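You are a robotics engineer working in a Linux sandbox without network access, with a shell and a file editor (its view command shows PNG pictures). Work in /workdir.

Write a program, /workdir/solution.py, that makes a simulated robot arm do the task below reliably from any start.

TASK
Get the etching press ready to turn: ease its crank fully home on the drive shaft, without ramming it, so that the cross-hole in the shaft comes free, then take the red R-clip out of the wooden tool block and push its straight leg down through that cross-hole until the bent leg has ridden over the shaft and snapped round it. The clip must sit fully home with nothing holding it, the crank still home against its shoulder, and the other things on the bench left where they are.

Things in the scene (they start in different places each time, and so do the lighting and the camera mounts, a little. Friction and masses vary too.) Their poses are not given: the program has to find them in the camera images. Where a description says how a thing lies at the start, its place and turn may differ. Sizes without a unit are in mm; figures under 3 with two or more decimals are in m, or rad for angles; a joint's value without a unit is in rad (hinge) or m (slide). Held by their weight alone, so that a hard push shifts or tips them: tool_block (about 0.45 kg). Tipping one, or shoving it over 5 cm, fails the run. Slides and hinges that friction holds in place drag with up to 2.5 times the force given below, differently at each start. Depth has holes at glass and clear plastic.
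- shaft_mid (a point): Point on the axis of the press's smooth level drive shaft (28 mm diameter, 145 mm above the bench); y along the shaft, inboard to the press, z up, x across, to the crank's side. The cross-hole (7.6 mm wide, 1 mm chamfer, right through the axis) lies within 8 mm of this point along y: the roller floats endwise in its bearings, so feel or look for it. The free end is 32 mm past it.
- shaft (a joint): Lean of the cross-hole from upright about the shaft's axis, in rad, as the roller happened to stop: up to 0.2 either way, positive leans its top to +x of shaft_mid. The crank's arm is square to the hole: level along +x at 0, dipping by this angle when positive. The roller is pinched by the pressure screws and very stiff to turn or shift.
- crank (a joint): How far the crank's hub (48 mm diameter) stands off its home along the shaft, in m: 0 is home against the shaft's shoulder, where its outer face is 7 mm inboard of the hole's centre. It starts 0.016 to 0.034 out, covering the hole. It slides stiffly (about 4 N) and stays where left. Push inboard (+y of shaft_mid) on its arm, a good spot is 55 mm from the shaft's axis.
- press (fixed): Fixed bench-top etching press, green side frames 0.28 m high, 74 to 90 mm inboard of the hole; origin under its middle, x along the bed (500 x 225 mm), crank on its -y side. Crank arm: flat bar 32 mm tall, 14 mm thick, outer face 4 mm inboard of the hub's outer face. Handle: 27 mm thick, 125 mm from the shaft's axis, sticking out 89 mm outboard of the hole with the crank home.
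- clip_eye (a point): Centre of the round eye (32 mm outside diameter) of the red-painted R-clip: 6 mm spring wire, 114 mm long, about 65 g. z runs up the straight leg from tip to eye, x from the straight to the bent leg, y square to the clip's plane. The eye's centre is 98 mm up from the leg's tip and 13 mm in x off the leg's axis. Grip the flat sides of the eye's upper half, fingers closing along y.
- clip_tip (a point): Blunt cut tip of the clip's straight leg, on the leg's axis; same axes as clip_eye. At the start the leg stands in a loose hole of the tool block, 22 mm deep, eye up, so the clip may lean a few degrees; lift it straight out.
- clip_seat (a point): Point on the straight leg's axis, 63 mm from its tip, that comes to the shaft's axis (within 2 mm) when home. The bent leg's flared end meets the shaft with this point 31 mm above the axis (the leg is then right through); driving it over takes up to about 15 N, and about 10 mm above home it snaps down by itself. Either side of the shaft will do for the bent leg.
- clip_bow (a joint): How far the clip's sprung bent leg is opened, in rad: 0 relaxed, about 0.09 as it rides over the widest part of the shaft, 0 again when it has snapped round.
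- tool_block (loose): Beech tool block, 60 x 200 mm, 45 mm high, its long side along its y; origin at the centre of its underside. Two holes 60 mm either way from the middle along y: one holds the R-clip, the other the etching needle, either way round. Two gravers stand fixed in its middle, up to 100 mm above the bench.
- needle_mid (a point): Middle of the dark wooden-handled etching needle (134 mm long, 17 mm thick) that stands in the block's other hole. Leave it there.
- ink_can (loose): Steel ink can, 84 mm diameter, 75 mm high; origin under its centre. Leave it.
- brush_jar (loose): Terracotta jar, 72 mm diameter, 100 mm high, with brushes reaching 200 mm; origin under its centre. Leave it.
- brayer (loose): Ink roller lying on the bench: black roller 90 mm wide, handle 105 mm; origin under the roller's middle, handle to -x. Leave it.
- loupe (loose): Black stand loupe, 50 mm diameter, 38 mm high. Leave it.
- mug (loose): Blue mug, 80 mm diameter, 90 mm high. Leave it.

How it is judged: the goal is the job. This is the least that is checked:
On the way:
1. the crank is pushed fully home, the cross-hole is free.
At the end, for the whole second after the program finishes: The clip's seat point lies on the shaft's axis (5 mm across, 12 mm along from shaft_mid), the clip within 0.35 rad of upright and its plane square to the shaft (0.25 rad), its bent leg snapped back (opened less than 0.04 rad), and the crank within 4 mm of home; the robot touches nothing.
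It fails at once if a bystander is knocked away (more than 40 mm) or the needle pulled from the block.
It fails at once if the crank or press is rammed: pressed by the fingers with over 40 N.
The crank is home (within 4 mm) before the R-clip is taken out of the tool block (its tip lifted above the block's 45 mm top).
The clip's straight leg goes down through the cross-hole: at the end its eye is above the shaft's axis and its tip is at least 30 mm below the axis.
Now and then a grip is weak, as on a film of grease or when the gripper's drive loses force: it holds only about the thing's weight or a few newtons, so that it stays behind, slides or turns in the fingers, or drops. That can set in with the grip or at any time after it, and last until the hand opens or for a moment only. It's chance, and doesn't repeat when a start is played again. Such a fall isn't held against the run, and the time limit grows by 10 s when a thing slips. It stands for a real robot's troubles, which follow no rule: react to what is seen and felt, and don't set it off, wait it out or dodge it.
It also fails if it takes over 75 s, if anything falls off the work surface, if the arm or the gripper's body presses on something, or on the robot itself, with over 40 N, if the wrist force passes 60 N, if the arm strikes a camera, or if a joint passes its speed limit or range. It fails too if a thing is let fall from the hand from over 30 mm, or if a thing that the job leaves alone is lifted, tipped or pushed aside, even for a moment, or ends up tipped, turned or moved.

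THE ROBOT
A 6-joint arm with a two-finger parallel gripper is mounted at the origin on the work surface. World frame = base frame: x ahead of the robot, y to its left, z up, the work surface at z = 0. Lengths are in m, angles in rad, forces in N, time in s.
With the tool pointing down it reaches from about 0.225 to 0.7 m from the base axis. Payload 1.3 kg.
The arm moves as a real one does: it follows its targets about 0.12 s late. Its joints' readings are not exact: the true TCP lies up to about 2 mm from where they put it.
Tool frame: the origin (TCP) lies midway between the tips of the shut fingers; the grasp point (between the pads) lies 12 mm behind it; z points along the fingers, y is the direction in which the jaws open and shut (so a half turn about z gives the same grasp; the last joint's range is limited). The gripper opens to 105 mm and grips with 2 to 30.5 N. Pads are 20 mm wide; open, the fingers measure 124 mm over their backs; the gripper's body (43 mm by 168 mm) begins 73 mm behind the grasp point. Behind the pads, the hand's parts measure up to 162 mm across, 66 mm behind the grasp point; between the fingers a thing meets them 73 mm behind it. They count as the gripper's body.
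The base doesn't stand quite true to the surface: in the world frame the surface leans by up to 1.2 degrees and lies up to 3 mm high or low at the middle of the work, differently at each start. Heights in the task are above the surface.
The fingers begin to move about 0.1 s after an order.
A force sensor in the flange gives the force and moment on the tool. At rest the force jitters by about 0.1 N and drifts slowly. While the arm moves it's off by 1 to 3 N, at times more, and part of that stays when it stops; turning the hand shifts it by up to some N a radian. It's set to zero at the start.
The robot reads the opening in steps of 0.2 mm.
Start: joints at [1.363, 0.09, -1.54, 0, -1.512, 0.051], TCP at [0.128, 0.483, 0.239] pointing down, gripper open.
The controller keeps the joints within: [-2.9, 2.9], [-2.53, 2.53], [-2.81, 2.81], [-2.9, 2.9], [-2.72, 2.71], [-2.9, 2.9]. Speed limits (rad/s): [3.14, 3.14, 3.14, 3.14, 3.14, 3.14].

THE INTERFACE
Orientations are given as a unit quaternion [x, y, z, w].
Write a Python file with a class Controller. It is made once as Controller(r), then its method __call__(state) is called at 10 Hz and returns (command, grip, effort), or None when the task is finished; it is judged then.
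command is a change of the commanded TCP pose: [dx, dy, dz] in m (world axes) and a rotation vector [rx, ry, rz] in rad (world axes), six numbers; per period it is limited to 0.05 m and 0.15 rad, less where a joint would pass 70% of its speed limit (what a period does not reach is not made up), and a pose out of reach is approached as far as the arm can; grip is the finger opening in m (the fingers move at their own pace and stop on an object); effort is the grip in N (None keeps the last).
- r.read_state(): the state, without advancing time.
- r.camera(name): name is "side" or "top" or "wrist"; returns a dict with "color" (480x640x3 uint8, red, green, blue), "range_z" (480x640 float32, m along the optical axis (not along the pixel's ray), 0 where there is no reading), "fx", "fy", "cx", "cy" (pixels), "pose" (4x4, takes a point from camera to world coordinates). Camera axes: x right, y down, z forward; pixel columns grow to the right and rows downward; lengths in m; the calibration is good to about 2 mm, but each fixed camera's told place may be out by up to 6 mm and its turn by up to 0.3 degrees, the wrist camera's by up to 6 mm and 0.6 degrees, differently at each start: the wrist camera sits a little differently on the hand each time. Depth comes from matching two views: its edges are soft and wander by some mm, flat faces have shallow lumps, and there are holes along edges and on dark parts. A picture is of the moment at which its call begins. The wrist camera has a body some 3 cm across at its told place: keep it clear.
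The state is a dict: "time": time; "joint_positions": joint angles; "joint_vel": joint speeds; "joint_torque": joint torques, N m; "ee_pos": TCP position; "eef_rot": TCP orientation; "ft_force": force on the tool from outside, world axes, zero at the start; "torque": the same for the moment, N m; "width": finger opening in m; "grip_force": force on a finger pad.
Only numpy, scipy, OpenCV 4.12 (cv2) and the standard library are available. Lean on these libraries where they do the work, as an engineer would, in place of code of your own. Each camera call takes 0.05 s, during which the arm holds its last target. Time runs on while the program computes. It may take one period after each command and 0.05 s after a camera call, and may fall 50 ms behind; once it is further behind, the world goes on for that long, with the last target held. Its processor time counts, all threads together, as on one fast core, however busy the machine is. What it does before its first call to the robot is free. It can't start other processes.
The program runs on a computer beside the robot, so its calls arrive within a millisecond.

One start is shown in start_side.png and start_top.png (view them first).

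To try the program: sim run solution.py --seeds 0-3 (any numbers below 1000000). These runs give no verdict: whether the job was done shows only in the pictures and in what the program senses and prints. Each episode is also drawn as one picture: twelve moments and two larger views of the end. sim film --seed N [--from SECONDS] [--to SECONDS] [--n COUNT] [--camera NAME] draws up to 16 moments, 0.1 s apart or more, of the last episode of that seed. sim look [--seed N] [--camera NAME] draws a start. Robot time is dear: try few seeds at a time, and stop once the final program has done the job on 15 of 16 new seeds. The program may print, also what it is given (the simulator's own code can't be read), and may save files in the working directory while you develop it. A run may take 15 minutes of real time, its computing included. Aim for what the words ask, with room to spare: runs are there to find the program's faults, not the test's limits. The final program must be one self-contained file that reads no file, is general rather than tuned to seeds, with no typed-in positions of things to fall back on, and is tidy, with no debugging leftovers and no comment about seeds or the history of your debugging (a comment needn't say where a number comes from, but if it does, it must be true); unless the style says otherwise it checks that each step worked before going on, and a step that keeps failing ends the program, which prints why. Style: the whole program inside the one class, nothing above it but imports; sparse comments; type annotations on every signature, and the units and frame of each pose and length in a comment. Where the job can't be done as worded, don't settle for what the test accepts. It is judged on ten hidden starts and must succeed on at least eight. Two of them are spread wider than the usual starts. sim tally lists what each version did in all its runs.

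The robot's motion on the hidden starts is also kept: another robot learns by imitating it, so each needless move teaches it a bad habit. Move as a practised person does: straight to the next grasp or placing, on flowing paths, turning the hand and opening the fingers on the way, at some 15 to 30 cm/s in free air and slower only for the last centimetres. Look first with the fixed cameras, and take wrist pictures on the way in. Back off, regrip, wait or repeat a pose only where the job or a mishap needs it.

View /workdir/start_side.png

View /workdir/start_top.png

```bash
cd /workdir; ls -la; sim --help; sim run --help; sim look --help; sim film --help; nproc; python3 -c "import matplotlib; print(matplotlib.__version__)"; python3 -V
```

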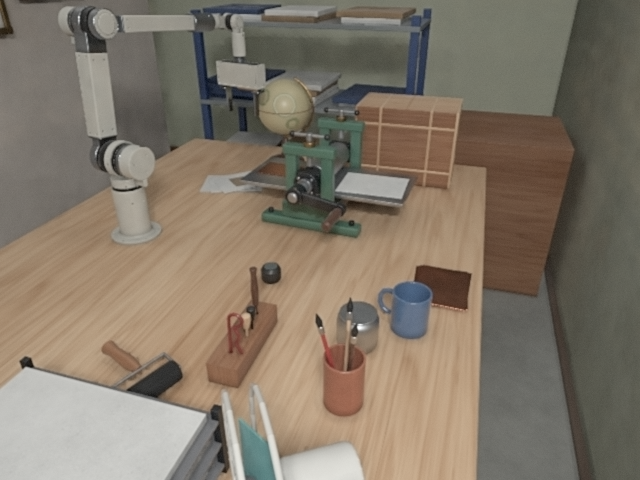

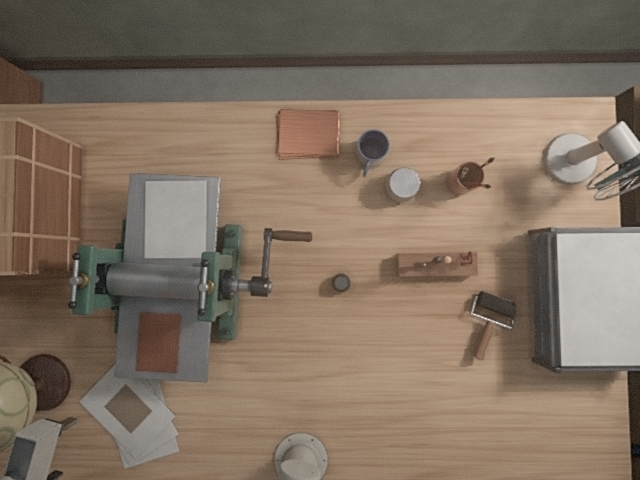

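```text
total 788
drwxr-xr-x  3 agent agent   4096 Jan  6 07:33 .
drwxr-xr-x 23 root  root    4096 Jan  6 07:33 ..
drwxr-xr-x  2 agent agent   4096 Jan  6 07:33 pics
-rw-r--r--  1 agent agent 376338 Jan  1  1970 start_side.png
-rw-r--r--  1 agent agent 415862 Jan  1  1970 start_top.png
usage: sim [-h] {run,look,film,tally} ...

positional arguments:
  {run,look,film,tally}

options:
  -h, --help            show this help message and exit
usage: sim run [-h] [--seeds SEEDS] [--film] program

positional arguments:
  program

options:
  -h, --help     show this help message and exit
  --seeds SEEDS
  --film
usage: sim look [-h] [--seed SEED] [--camera CAMERA]

options:
  -h, --help       show this help message and exit
  --seed SEED
  --camera CAMERA
usage: sim film [-h] [--seed SEED] [--from START] [--to STOP] [--n N]
                [--camera CAMERA]

options:
  -h, --help       show this help message and exit
  --seed SEED
  --from START
  --to STOP
  --n N
  --camera CAMERA
4
Python 3.13.15
Traceback (most recent call last):
  File "<string>", line 1, in <module>
    import matplotlib; print(matplotlib.__version__)
    ^^^^^^^^^^^^^^^^^
ModuleNotFoundError: No module named 'matplotlib'
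```

```bash
cd /workdir; mkdir -p d; cat > dump.py <<'E'
import numpy as np, pickle, os, time
class Controller:
    def __init__(s,r):
        s.r=r
    def __call__(s,st):
        o={'st':st}
        for n in ['top','side','wrist']: o[n]=s.r.camera(n)
        o['top2']=s.r.camera('top')
        k=len([f for f in os.listdir('/workdir/d') if f.startswith('s')])
        pickle.dump(o,open(f'/workdir/d/s{k}_{int(abs(o["top"]["pose"][0,3])*1e5)}.pkl','wb'))
        print(st); 
        for n in ['top','side','wrist']: print(n,{k:v for k,v in o[n].items() if k not in('color','range_z')})
        return None
E
sim run dump.py --seeds 0-0; for i in 1 2 3 4 5 6 7; do sim run dump.py --seeds $i | tail -1; done; ls d pics
```

```text
seed 0: ran (1.5 s)
  peaks (forces smoothed over 0.04 s; joint_speed as a share of its limit): {'wrist_N': 0.03, 'joint_speed': 0.0}
  printed:
    {'time': 0.0, 'joint_positions': array([ 1.36249406e+00,  9.09456479e-02, -1.54186566e+00,  1.19961197e-04,
           -1.51149436e+00,  5.04820731e-02]), 'joint_vel': array([ 1.78471432e-03, -1.03787800e-03, -2.85015105e-03, -1.31533017e-03,
           -2.89345673e-03, -7.03170602e-05]), 'joint_torque': array([-1.22259359e-02, -9.33222934e+00,  8.22444495e+00, -3.39147583e-01,
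           -2.08339187e-02,  1.62671412e-03]), 'ee_pos': array([0.12778165, 0.48270748, 0.23720774]), 'eef_rot': array([ 0.7924362 ,  0.60995329, -0.00107069,  0.00083506]), 'ft_force': array([0., 0., 0.]), 'torque': array([-5.50390926e-05, -7.74417616e-04,  4.68453270e-04]), 'grip_force': 0.0, 'width': 0.10509399999999999}
    top {'fx': 471.1152437442876, 'fy': 471.1152437442876, 'cx': 323.8398200751701, 'cy': 231.70588559811947, 'pose': array([[-0.00735428, -0.99700522,  0.07698377,  0.51396054],
           [-0.99993275,  0.00802251,  0.00837441, -0.09904103],
           [-0.00896694, -0.07691701, -0.99699718,  1.24798974],
           [ 0.        ,  0.        ,  0.        ,  1.        ]])}
    side {'fx': 492.08016651939465, 'fy': 492.08016651939465, 'cx': 320.91148058356424, 'cy': 235.8705466339657, 'pose': array([[ 0.95949401,  0.14118176, -0.24380108,  0.88039524],
           [ 0.28148017, -0.44403659,  0.85064706, -1.05531163],
           [ 0.01183925, -0.88481592, -0.46579031,  0.64196614],
           [ 0.        ,  0.        ,  0.        ,  1.        ]])}
    wrist {'fx': 379.10704926788424, 'fy': 379.10704926788424, 'cx': 319.43095978290546, 'cy': 240.5919831098701, 'pose': array([[ 9.66520401e-01, -2.47345944e-01, -6.82517235e-02,
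             1.53759598e-01],
           [-2.56589649e-01, -9.31434239e-01, -2.58054278e-01,
             5.47312472e-01],
           [ 2.56686785e-04,  2.66927410e-01, -9.63716604e-01,
             3.82153864e-01],
           [ 0.00000000e+00,  0.00000000e+00,  0.00000000e+00,
             1.00000000e+00]])}
1 run
1 run
1 run
1 run
1 run
1 run
1 run
1 run
d:
s0_51396.pkl
s1_51701.pkl
s2_50297.pkl
s3_49525.pkl
s4_51203.pkl
s5_50644.pkl
s6_55112.pkl
s7_48110.pkl

pics:
```

```bash
cd /workdir; cat > v.py <<'E'
import pickle,glob,cv2,numpy as np
fs=sorted(glob.glob('d/s*.pkl'))
D=[pickle.load(open(f,'rb')) for f in fs]
for n in ['top','side','wrist']:
    ims=[d[n]['color'][...,::-1] for d in D]
    cv2.imwrite(f'd/{n}.png',np.vstack([np.hstack(ims[i:i+3]) for i in (0,3)]+[np.hstack(ims[6:]+[ims[0]*0])]))
E
python3 v.py
```

View /workdir/d/top.png

View /workdir/d/side.png

View /workdir/d/wrist.png

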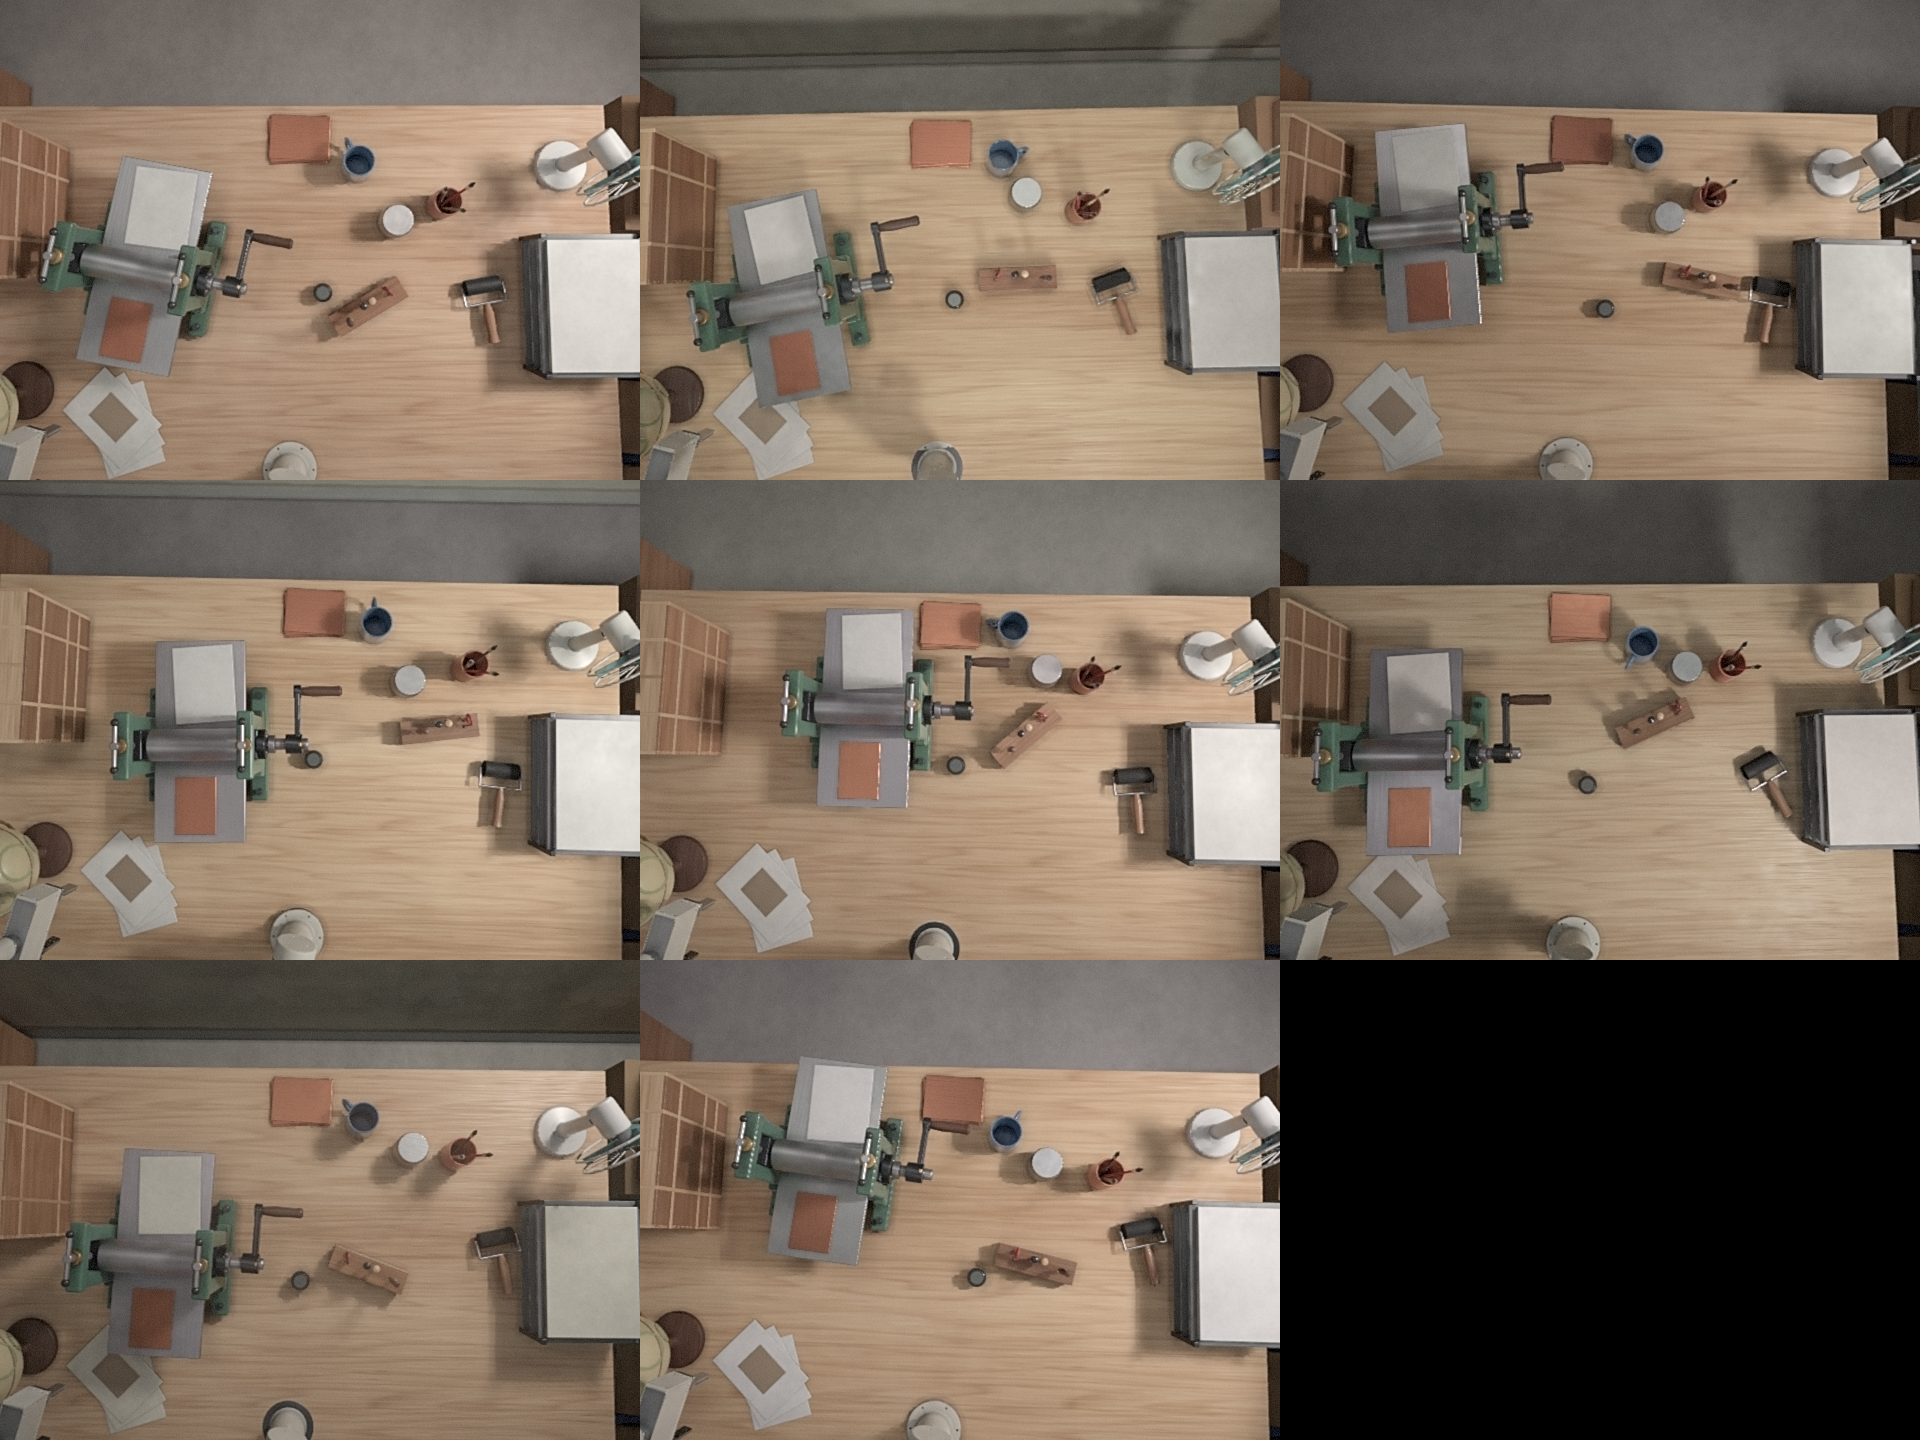

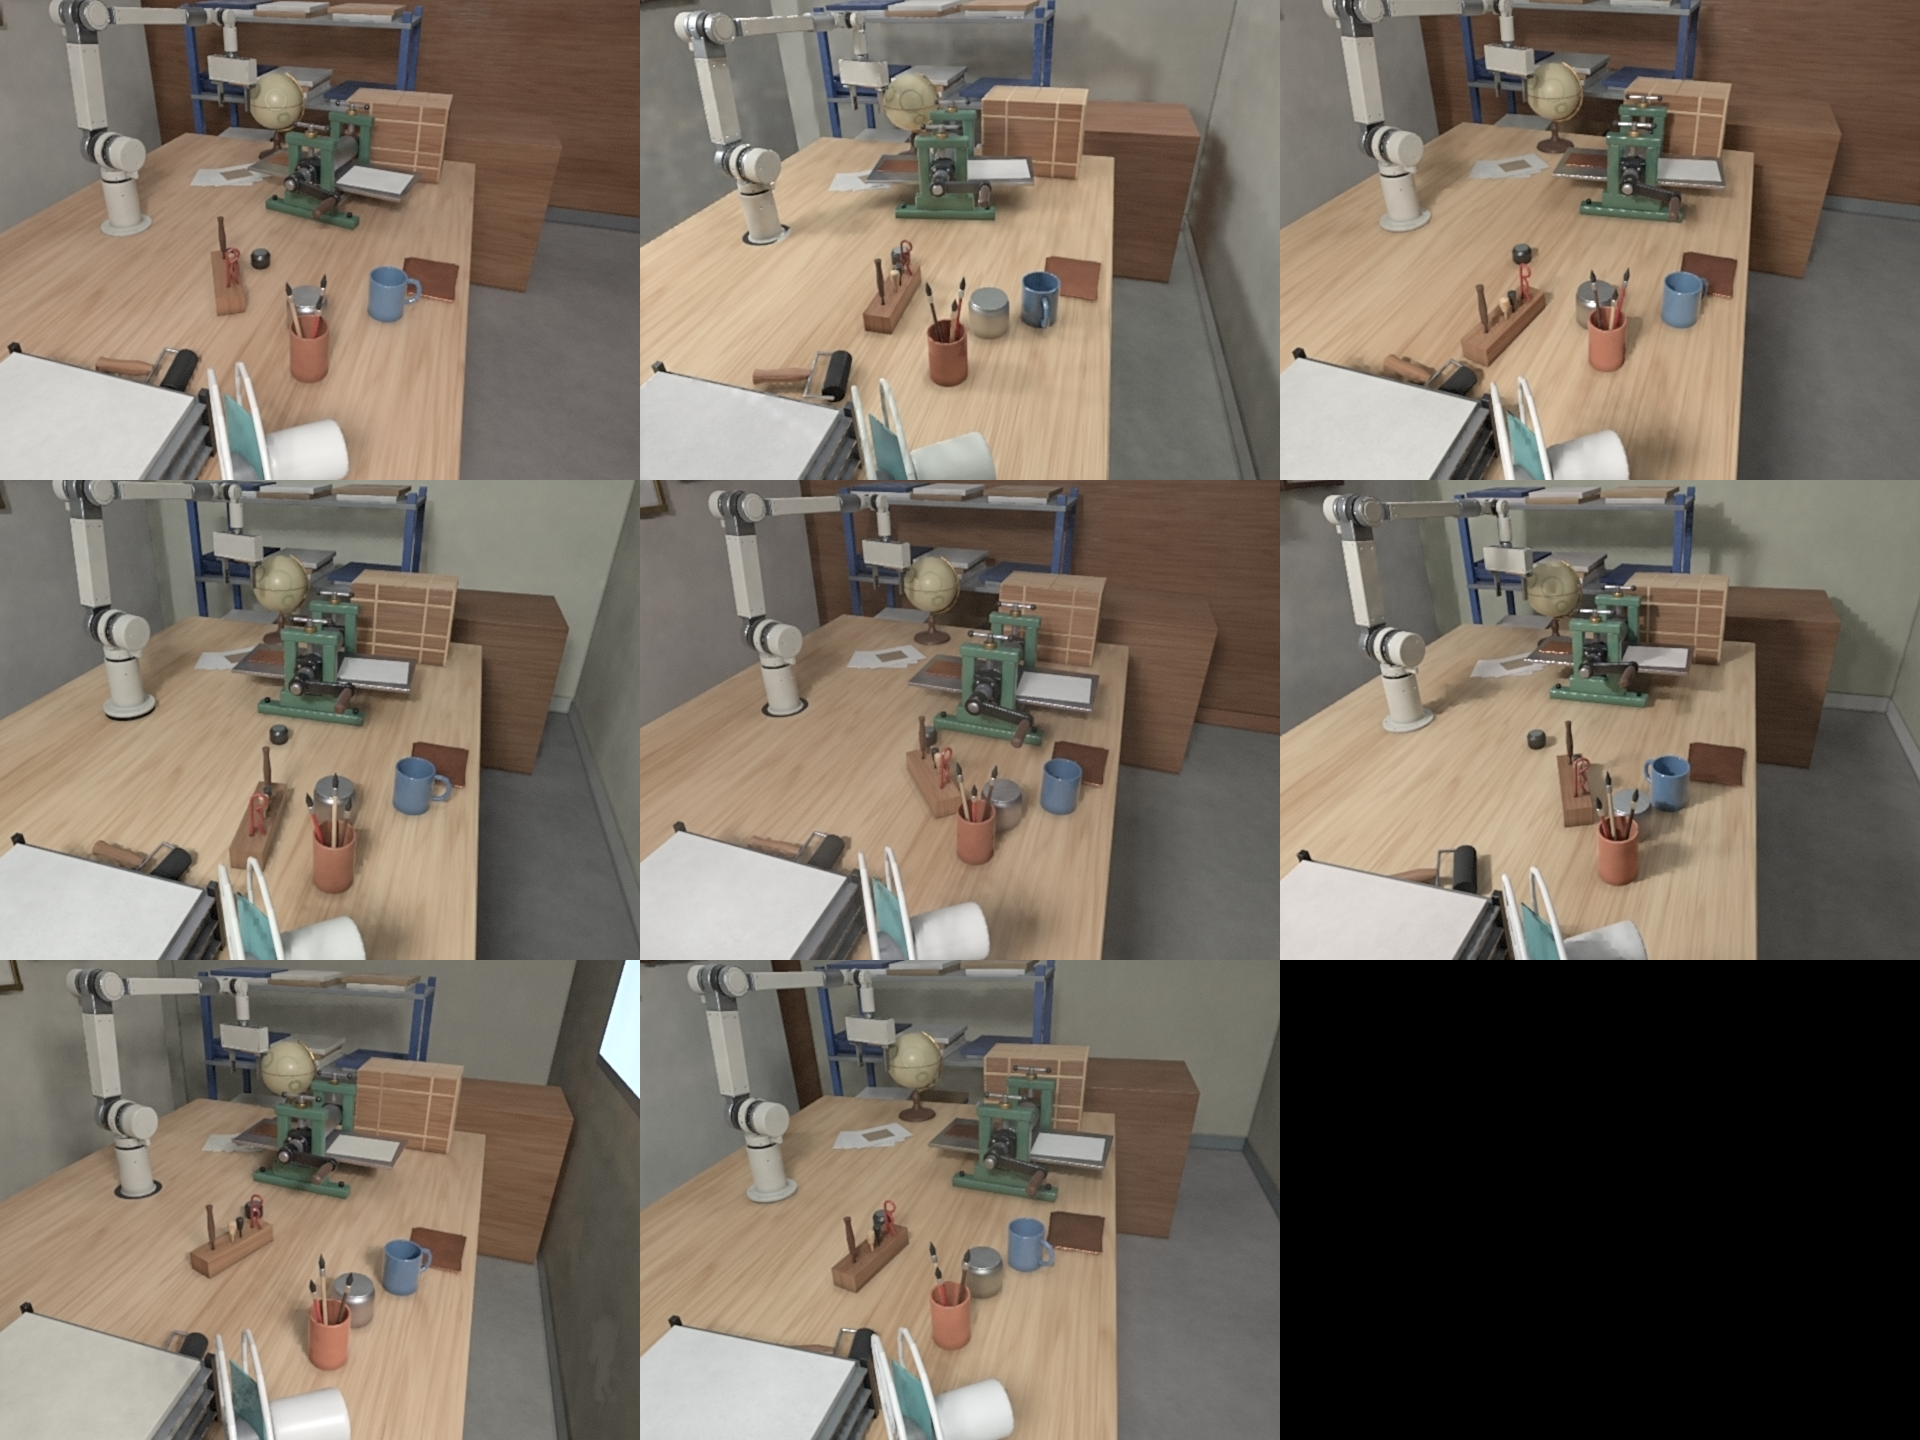

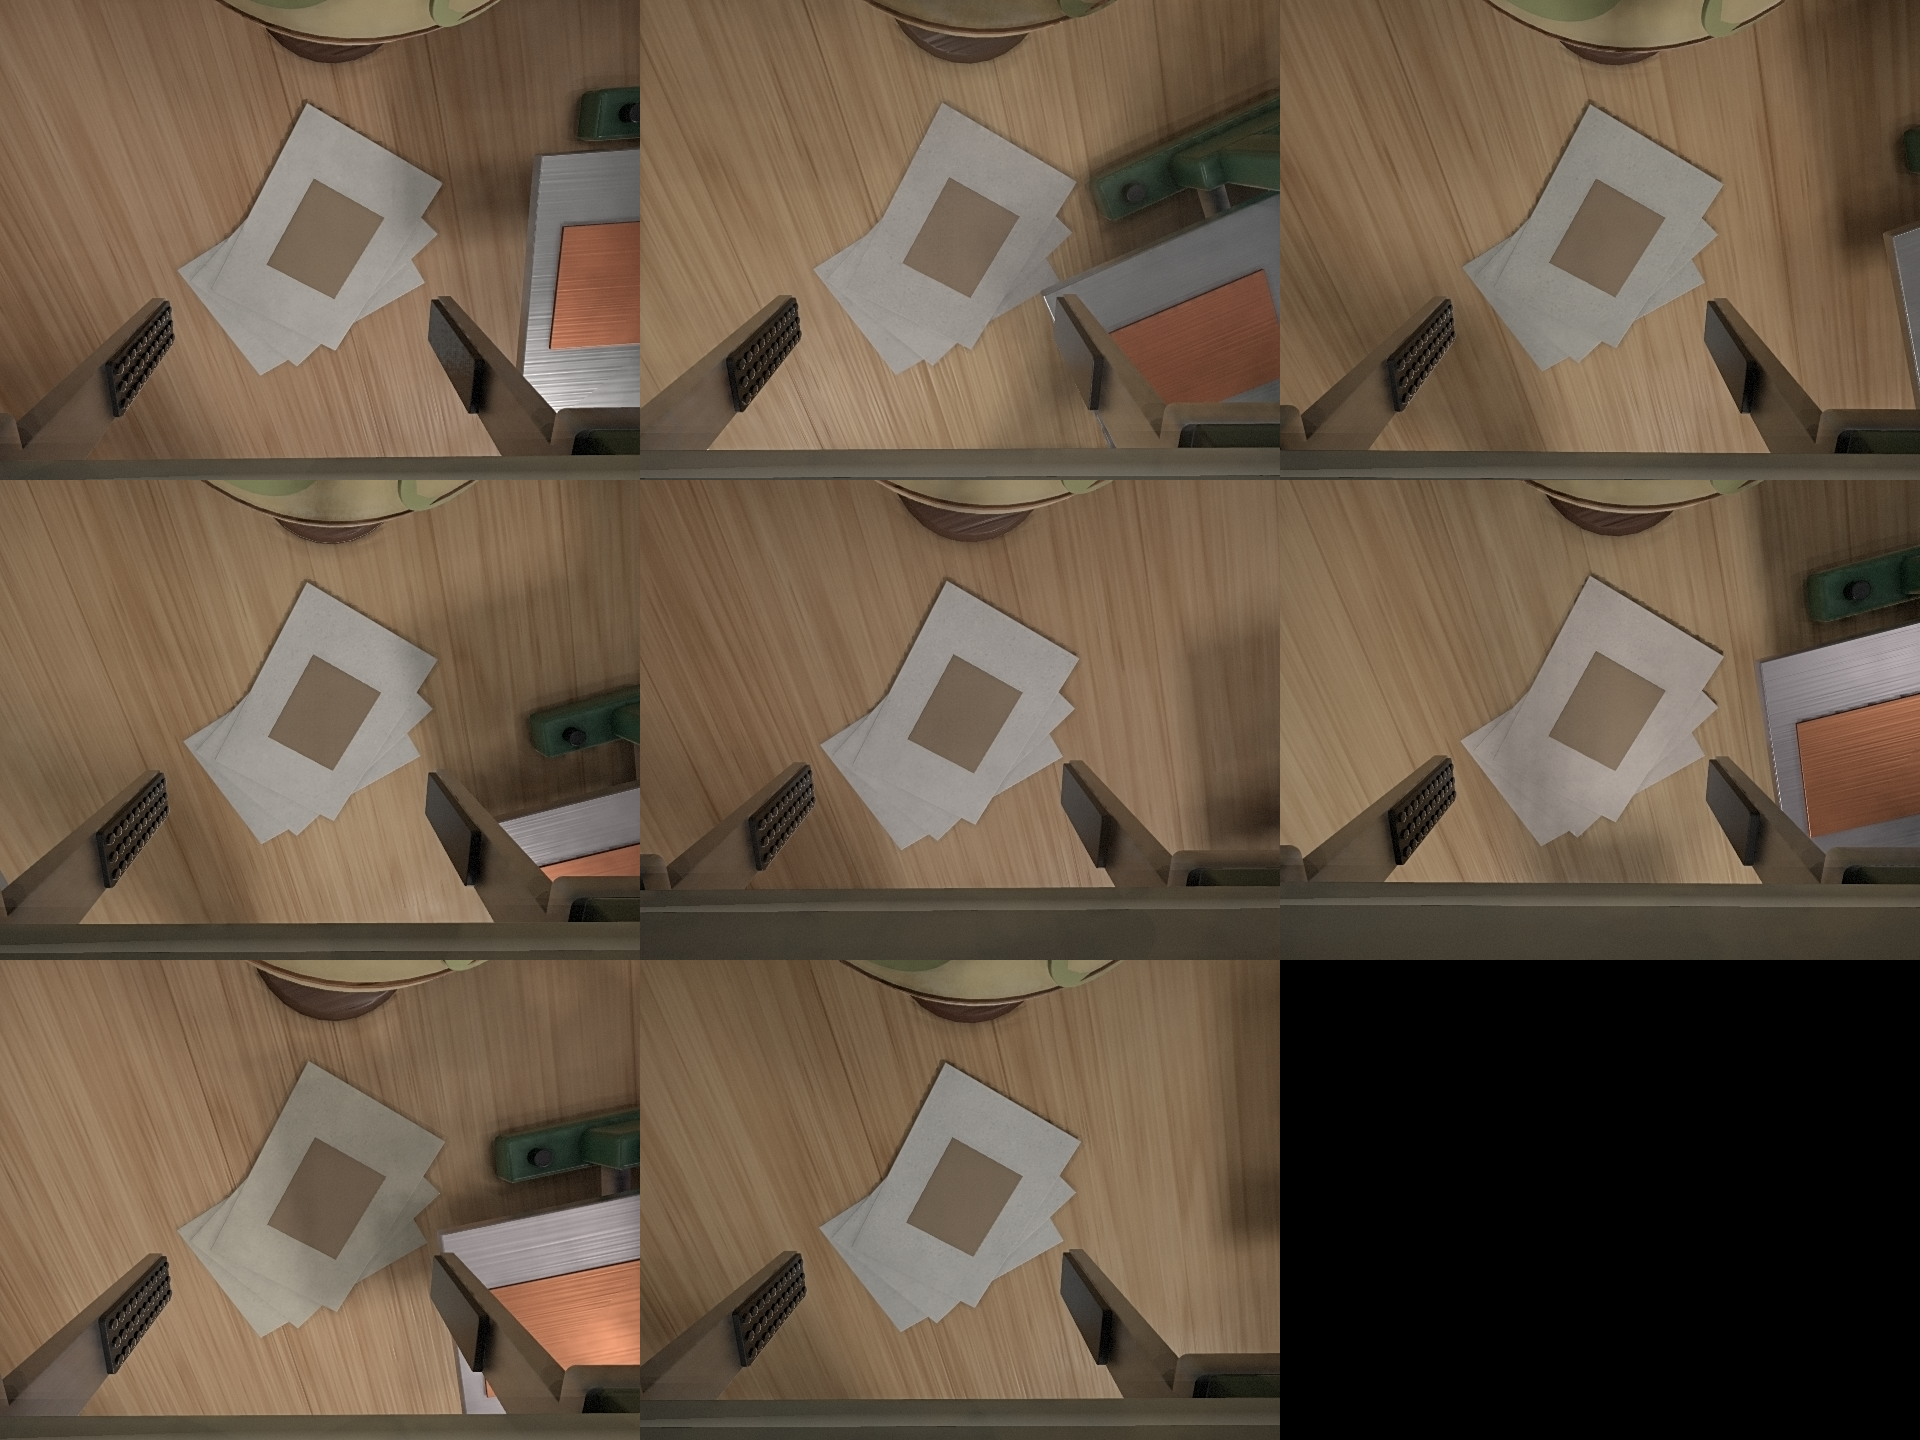

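```bash
cd /workdir; cat > u.py <<'E'
import pickle,glob,cv2,numpy as np
from scipy.spatial.transform import Rotation as Ro
np.set_printoptions(precision=4,suppress=True,linewidth=160)
def load(): return [pickle.load(open(f,'rb')) for f in sorted(glob.glob('d/s*.pkl'))]
def cloud(c):
    v,u=np.mgrid[:480,:640]; z=c['range_z']
    p=np.stack([(u-c['cx'])/c['fx']*z,(v-c['cy'])/c['fy']*z,z],-1)
    return p@c['pose'][:3,:3].T+c['pose'][:3,3]
def hm(c,lo=0,hi=.3):
    P=cloud(c); im=cv2.applyColorMap(np.clip((P[...,2]-lo)/(hi-lo)*255,0,255).astype('u1'),cv2.COLORMAP_TURBO); im[c['range_z']==0]=0; return im
def up(im,k): return cv2.resize(im,None,fx=k,fy=k,interpolation=cv2.INTER_CUBIC)
E
cat > v.py <<'E'
from u import *
D=load()
for d in D:
    T=np.eye(4);T[:3,:3]=Ro.from_quat(d['st']['eef_rot']).as_matrix();T[:3,3]=d['st']['ee_pos']
    X=np.linalg.inv(T)@d['wrist']['pose'];print(X[:3].ravel(),d['wrist']['fx'])
d=D[0];c=d['top'];s=d['side']
a=np.hstack([up(c['color'][190:370,130:450,::-1],3),up(hm(c)[190:370,130:450],3)])
b=np.hstack([up(s['color'][130:330,150:470,::-1],3),up(hm(s)[130:330,150:470],3)])
w=np.hstack([up(d['wrist']['color'][...,::-1],1.5),up(hm(d['wrist'],0,.4),1.5)])
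cv2.imwrite('d/a.png',np.vstack([a,b,w]))
E
python3 v.py
```

View /workdir/d/a.png

```text
[-0.0007 -0.9644 -0.2643  0.0687  1.     -0.0007  0.      0.0086 -0.0002 -0.2643  0.9644 -0.1451] 379.10704926788424
[-0.0007 -0.9644 -0.2643  0.0687  1.     -0.0007  0.      0.0086 -0.0002 -0.2643  0.9644 -0.1451] 379.10704926788424
[-0.0007 -0.9644 -0.2643  0.0687  1.     -0.0007  0.      0.0086 -0.0002 -0.2643  0.9644 -0.1452] 379.10704926788424
[-0.0007 -0.9645 -0.2642  0.0687  1.     -0.0007  0.      0.0086 -0.0002 -0.2642  0.9645 -0.1452] 379.10704926788424
[-0.0007 -0.9645 -0.2642  0.0687  1.     -0.0007  0.      0.0086 -0.0002 -0.2642  0.9645 -0.1452] 379.10704926788424
[-0.0007 -0.9645 -0.2643  0.0687  1.     -0.0007  0.      0.0086 -0.0002 -0.2643  0.9645 -0.1452] 379.10704926788424
[-0.0007 -0.9645 -0.2642  0.0687  1.     -0.0007  0.      0.0086 -0.0002 -0.2642  0.9645 -0.1452] 379.10704926788424
[-0.0007 -0.9645 -0.2642  0.0687  1.     -0.0007  0.      0.0086 -0.0002 -0.2642  0.9645 -0.1452] 379.10704926788424
```

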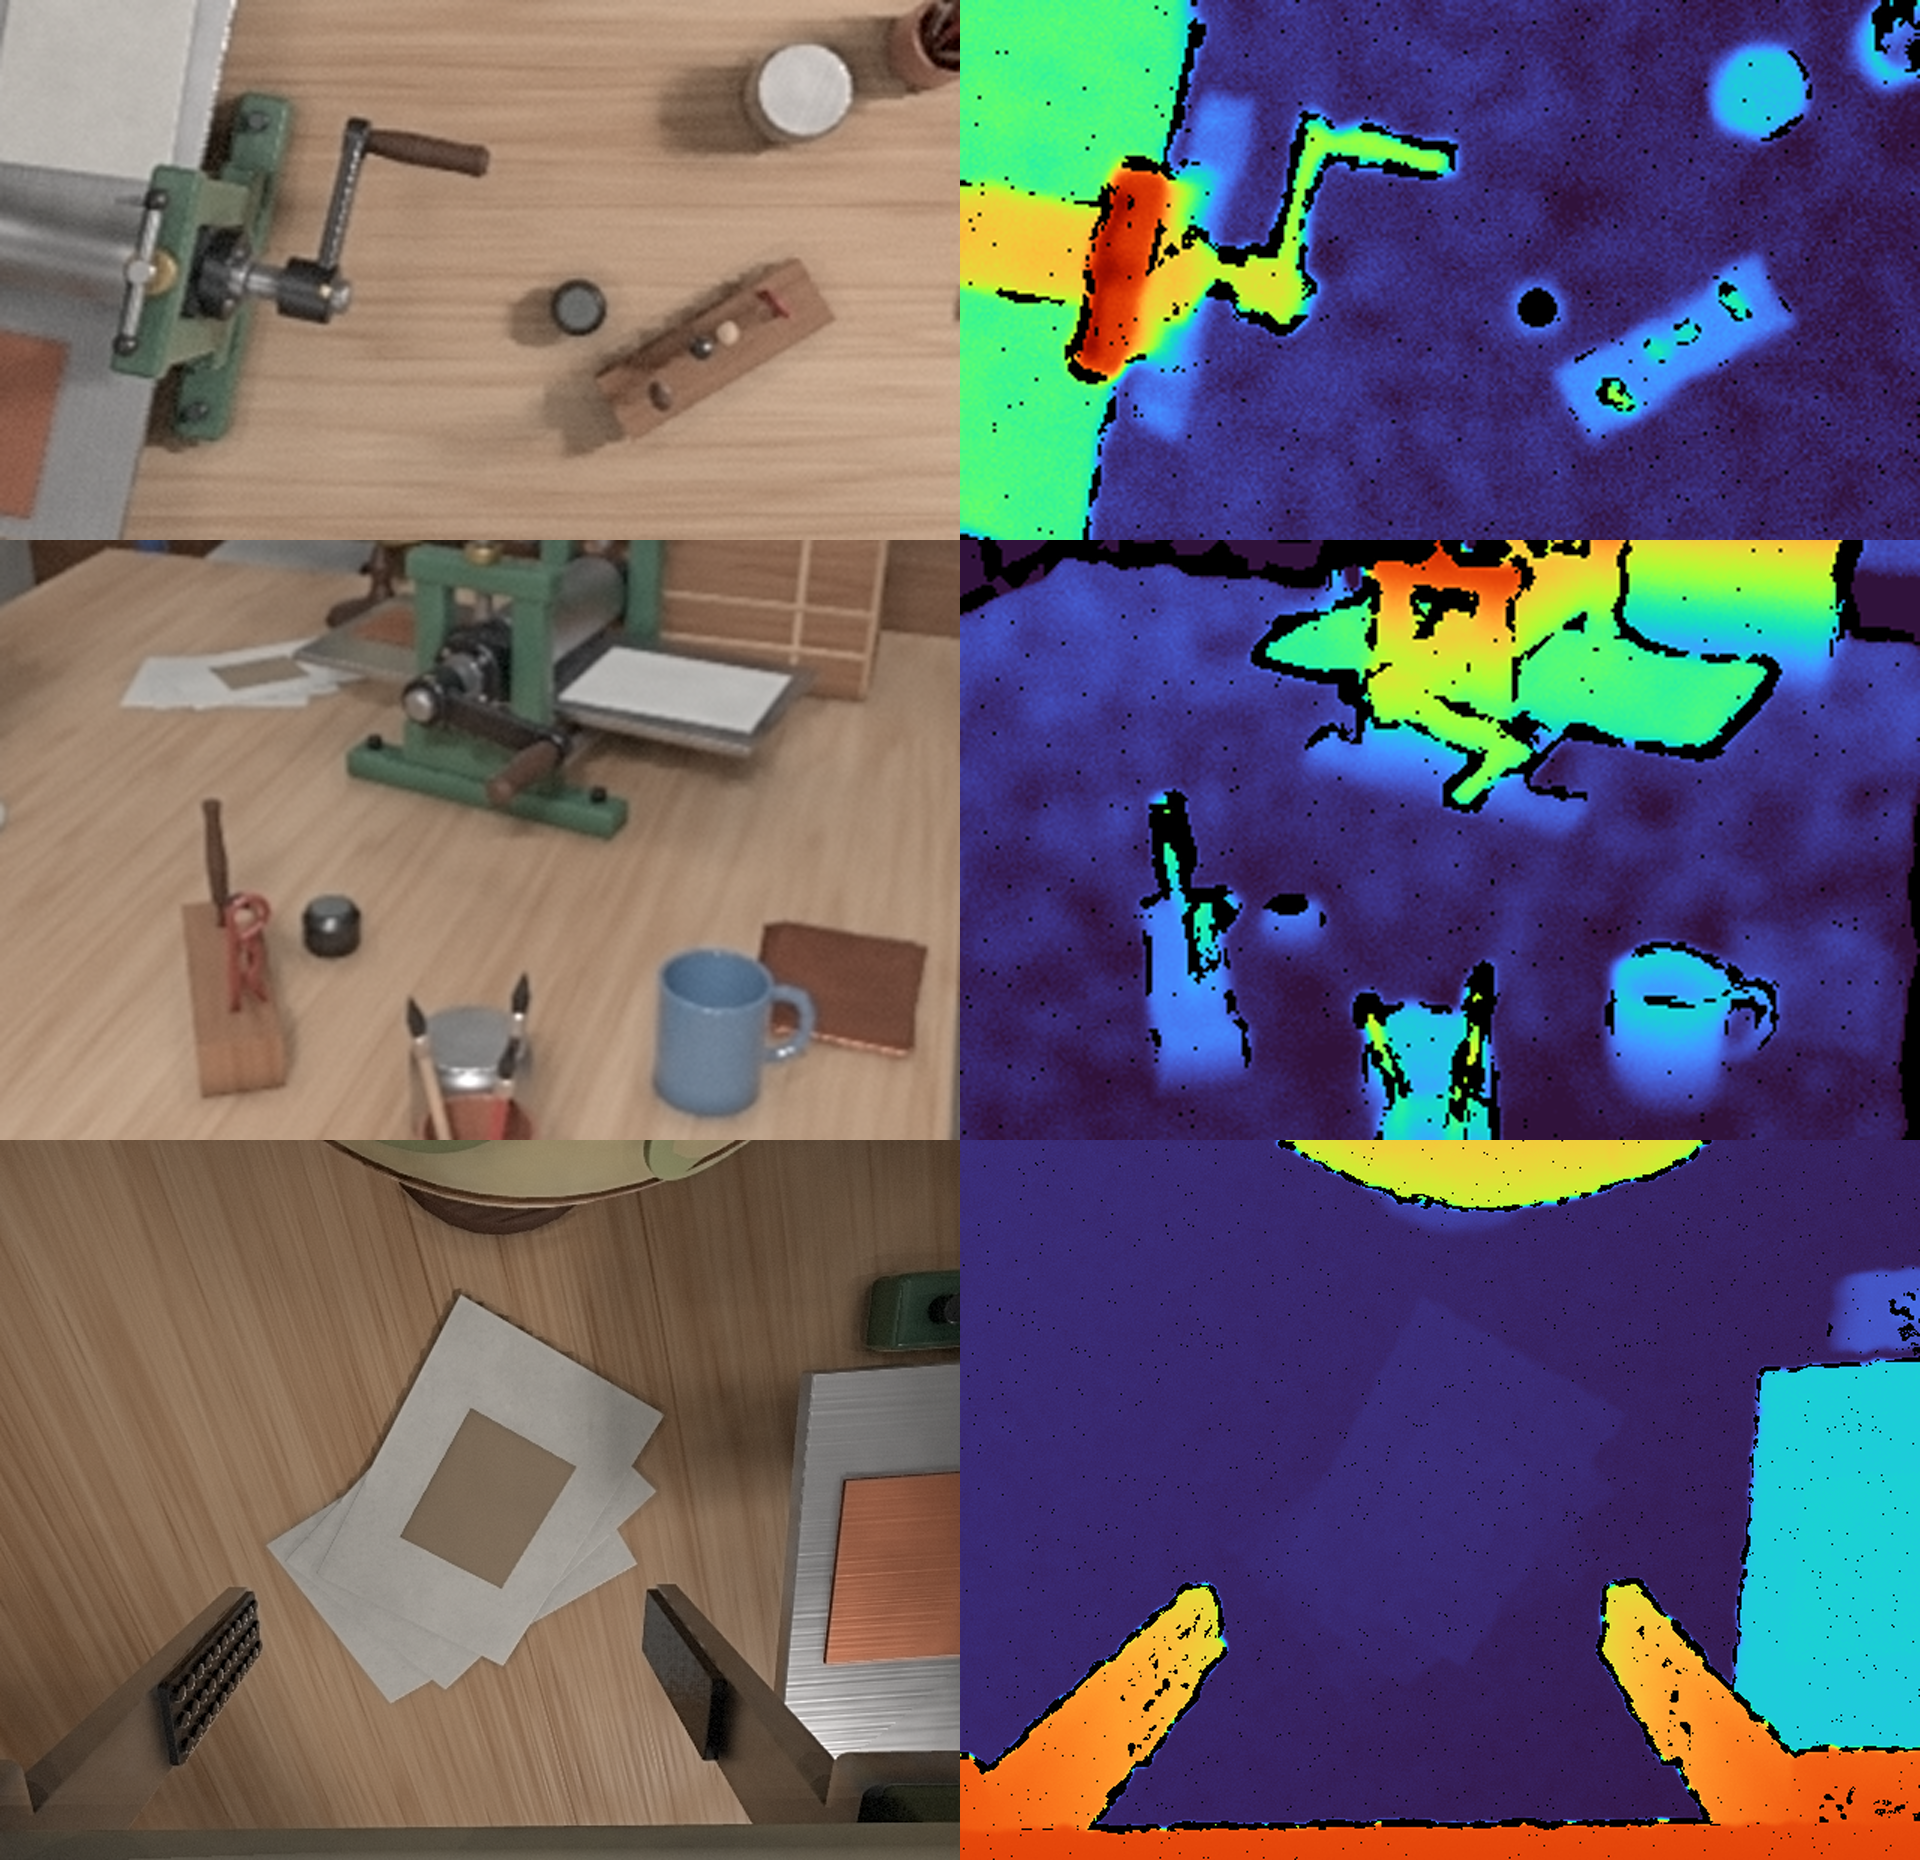

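```bash
cd /workdir; cat > v.py <<'E'
from u import *
D=load()
out=[];o2=[]
for d in D:
    c=d['top'];P=cloud(c);ok=c['range_z']>0
    m=ok&(abs(P[...,2])<.025)&(P[...,0]>.1)&(P[...,0]<.8)&(abs(P[...,1])<.6)
    Q=P[m][::7]
    for t in(.02,.008,.005):
        A=np.c_[Q[:,:2],np.ones(len(Q))];k=np.linalg.lstsq(A,Q[:,2],rcond=None)[0];Q=Q[abs(A@k-Q[:,2])<t]
    H=P[...,2]-P[...,:2]@k[:2]-k[2]
    r,g,b=np.moveaxis(c['color'].astype(float),2,0)
    green=(g>1.12*r)&(g>1.05*b)
    m=(ok&green&(H>.262)&(H<.3)&(P[...,1]>-.2)).astype('u1')
    n,l,st,_=cv2.connectedComponentsWithStats(cv2.dilate(m,np.ones((7,7))))
    cs=[]
    for i in np.argsort(-st[1:,4])[:2]+1:
        q=P[(l==i)&(m>0)];cs.append((np.array(cv2.minAreaRect(q[:,:2].astype('f4'))[0]),len(q),np.median(H[(l==i)&(m>0)])))
    cs.sort(key=lambda a:a[0][1]);y=cs[1][0]-cs[0][0];L=np.linalg.norm(y);y/=L;x=np.array([y[1],-y[0]])
    print(k,cs,L,np.arctan2(x[1],x[0]))
    U=(P[...,:2]-cs[0][0])@x;V=(P[...,:2]-cs[0][0])@y
    im=np.zeros((400,400,3),'u1');s=ok&(abs(U)<.19)&(V<.1)&(V>-.28)
    o=np.argsort(H[s]);col=cv2.applyColorMap(np.clip(H[s][o]/.33*255,0,255).astype('u1'),cv2.COLORMAP_TURBO)[:,0]
    for uu,vv,cc in zip(U[s][o],V[s][o],col): cv2.circle(im,(int(200+uu*1000),int(100-vv*1000)),1,cc.tolist(),-1)
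    for t in range(0,400,50): im[t,::4]=255;im[::4,t]=255
    out.append(im)
    red=(r>1.7*g)&(r>1.7*b)&(r>50)
    t=c['color'][...,::-1].copy();t[red]=(0,255,0);o2.append(up(t[140:360,300:540],2))
cv2.imwrite('d/a.png',np.vstack([np.hstack(out[:4]),np.hstack(out[4:])]))
cv2.imwrite('d/b.png',np.vstack([np.hstack(o2[:4]),np.hstack(o2[4:])]))
E
python3 v.py
```

View /workdir/d/a.png

View /workdir/d/b.png

```text
[-0.0019  0.013   0.0116] [(array([0.4381, 0.2151]), 5, np.float64(0.26270265431575834)), (array([0.4977, 0.4779]), 9, np.float64(0.265306295286113))] 0.2695088930106981 -0.22282993790838113
[-0.0186  0.0051  0.0156] [(array([0.4111, 0.2137]), 9, np.float64(0.2665632375523583)), (array([0.4633, 0.4918]), 12, np.float64(0.2663885317025434))] 0.2829370300528965 -0.18574074452695497
Traceback (most recent call last):
  File "/workdir/v.py", line 18, in <module>
    cs.sort(key=lambda a:a[0][1]);y=cs[1][0]-cs[0][0];L=np.linalg.norm(y);y/=L;x=np.array([y[1],-y[0]])
                                    ~~^^^
IndexError: list index out of range
```

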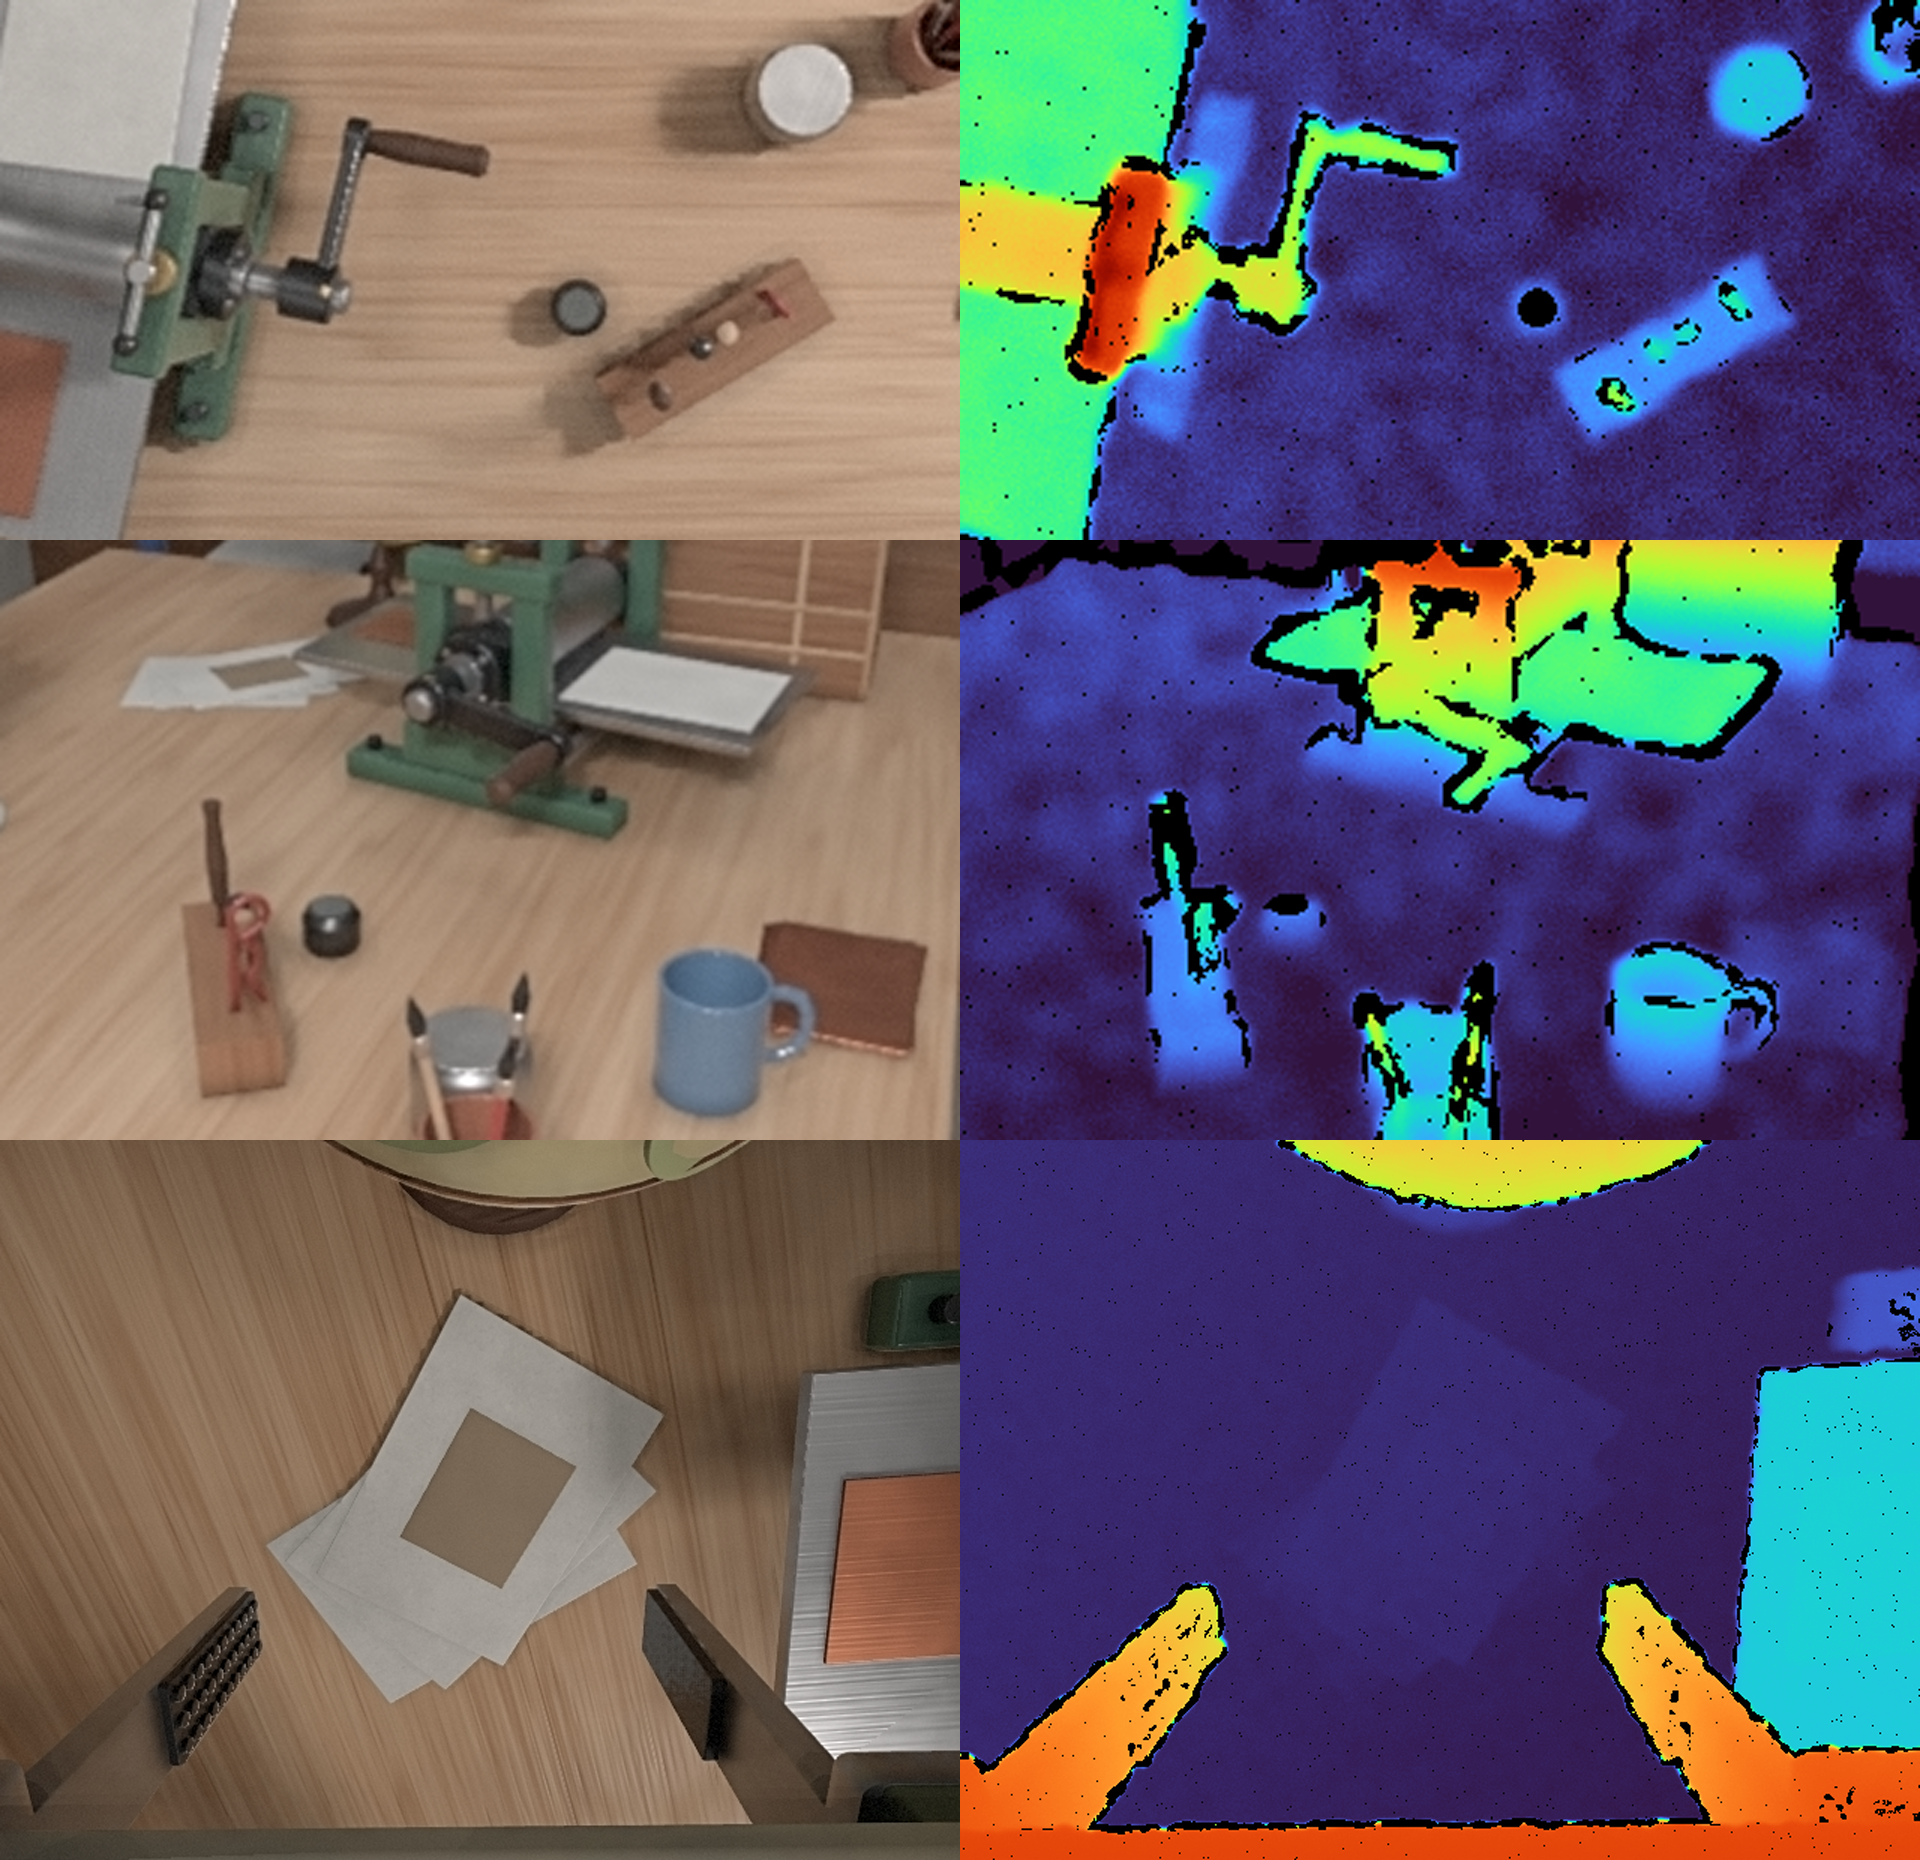

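```text
The path /workdir/d/b.png does not exist. Please provide a valid path.
```

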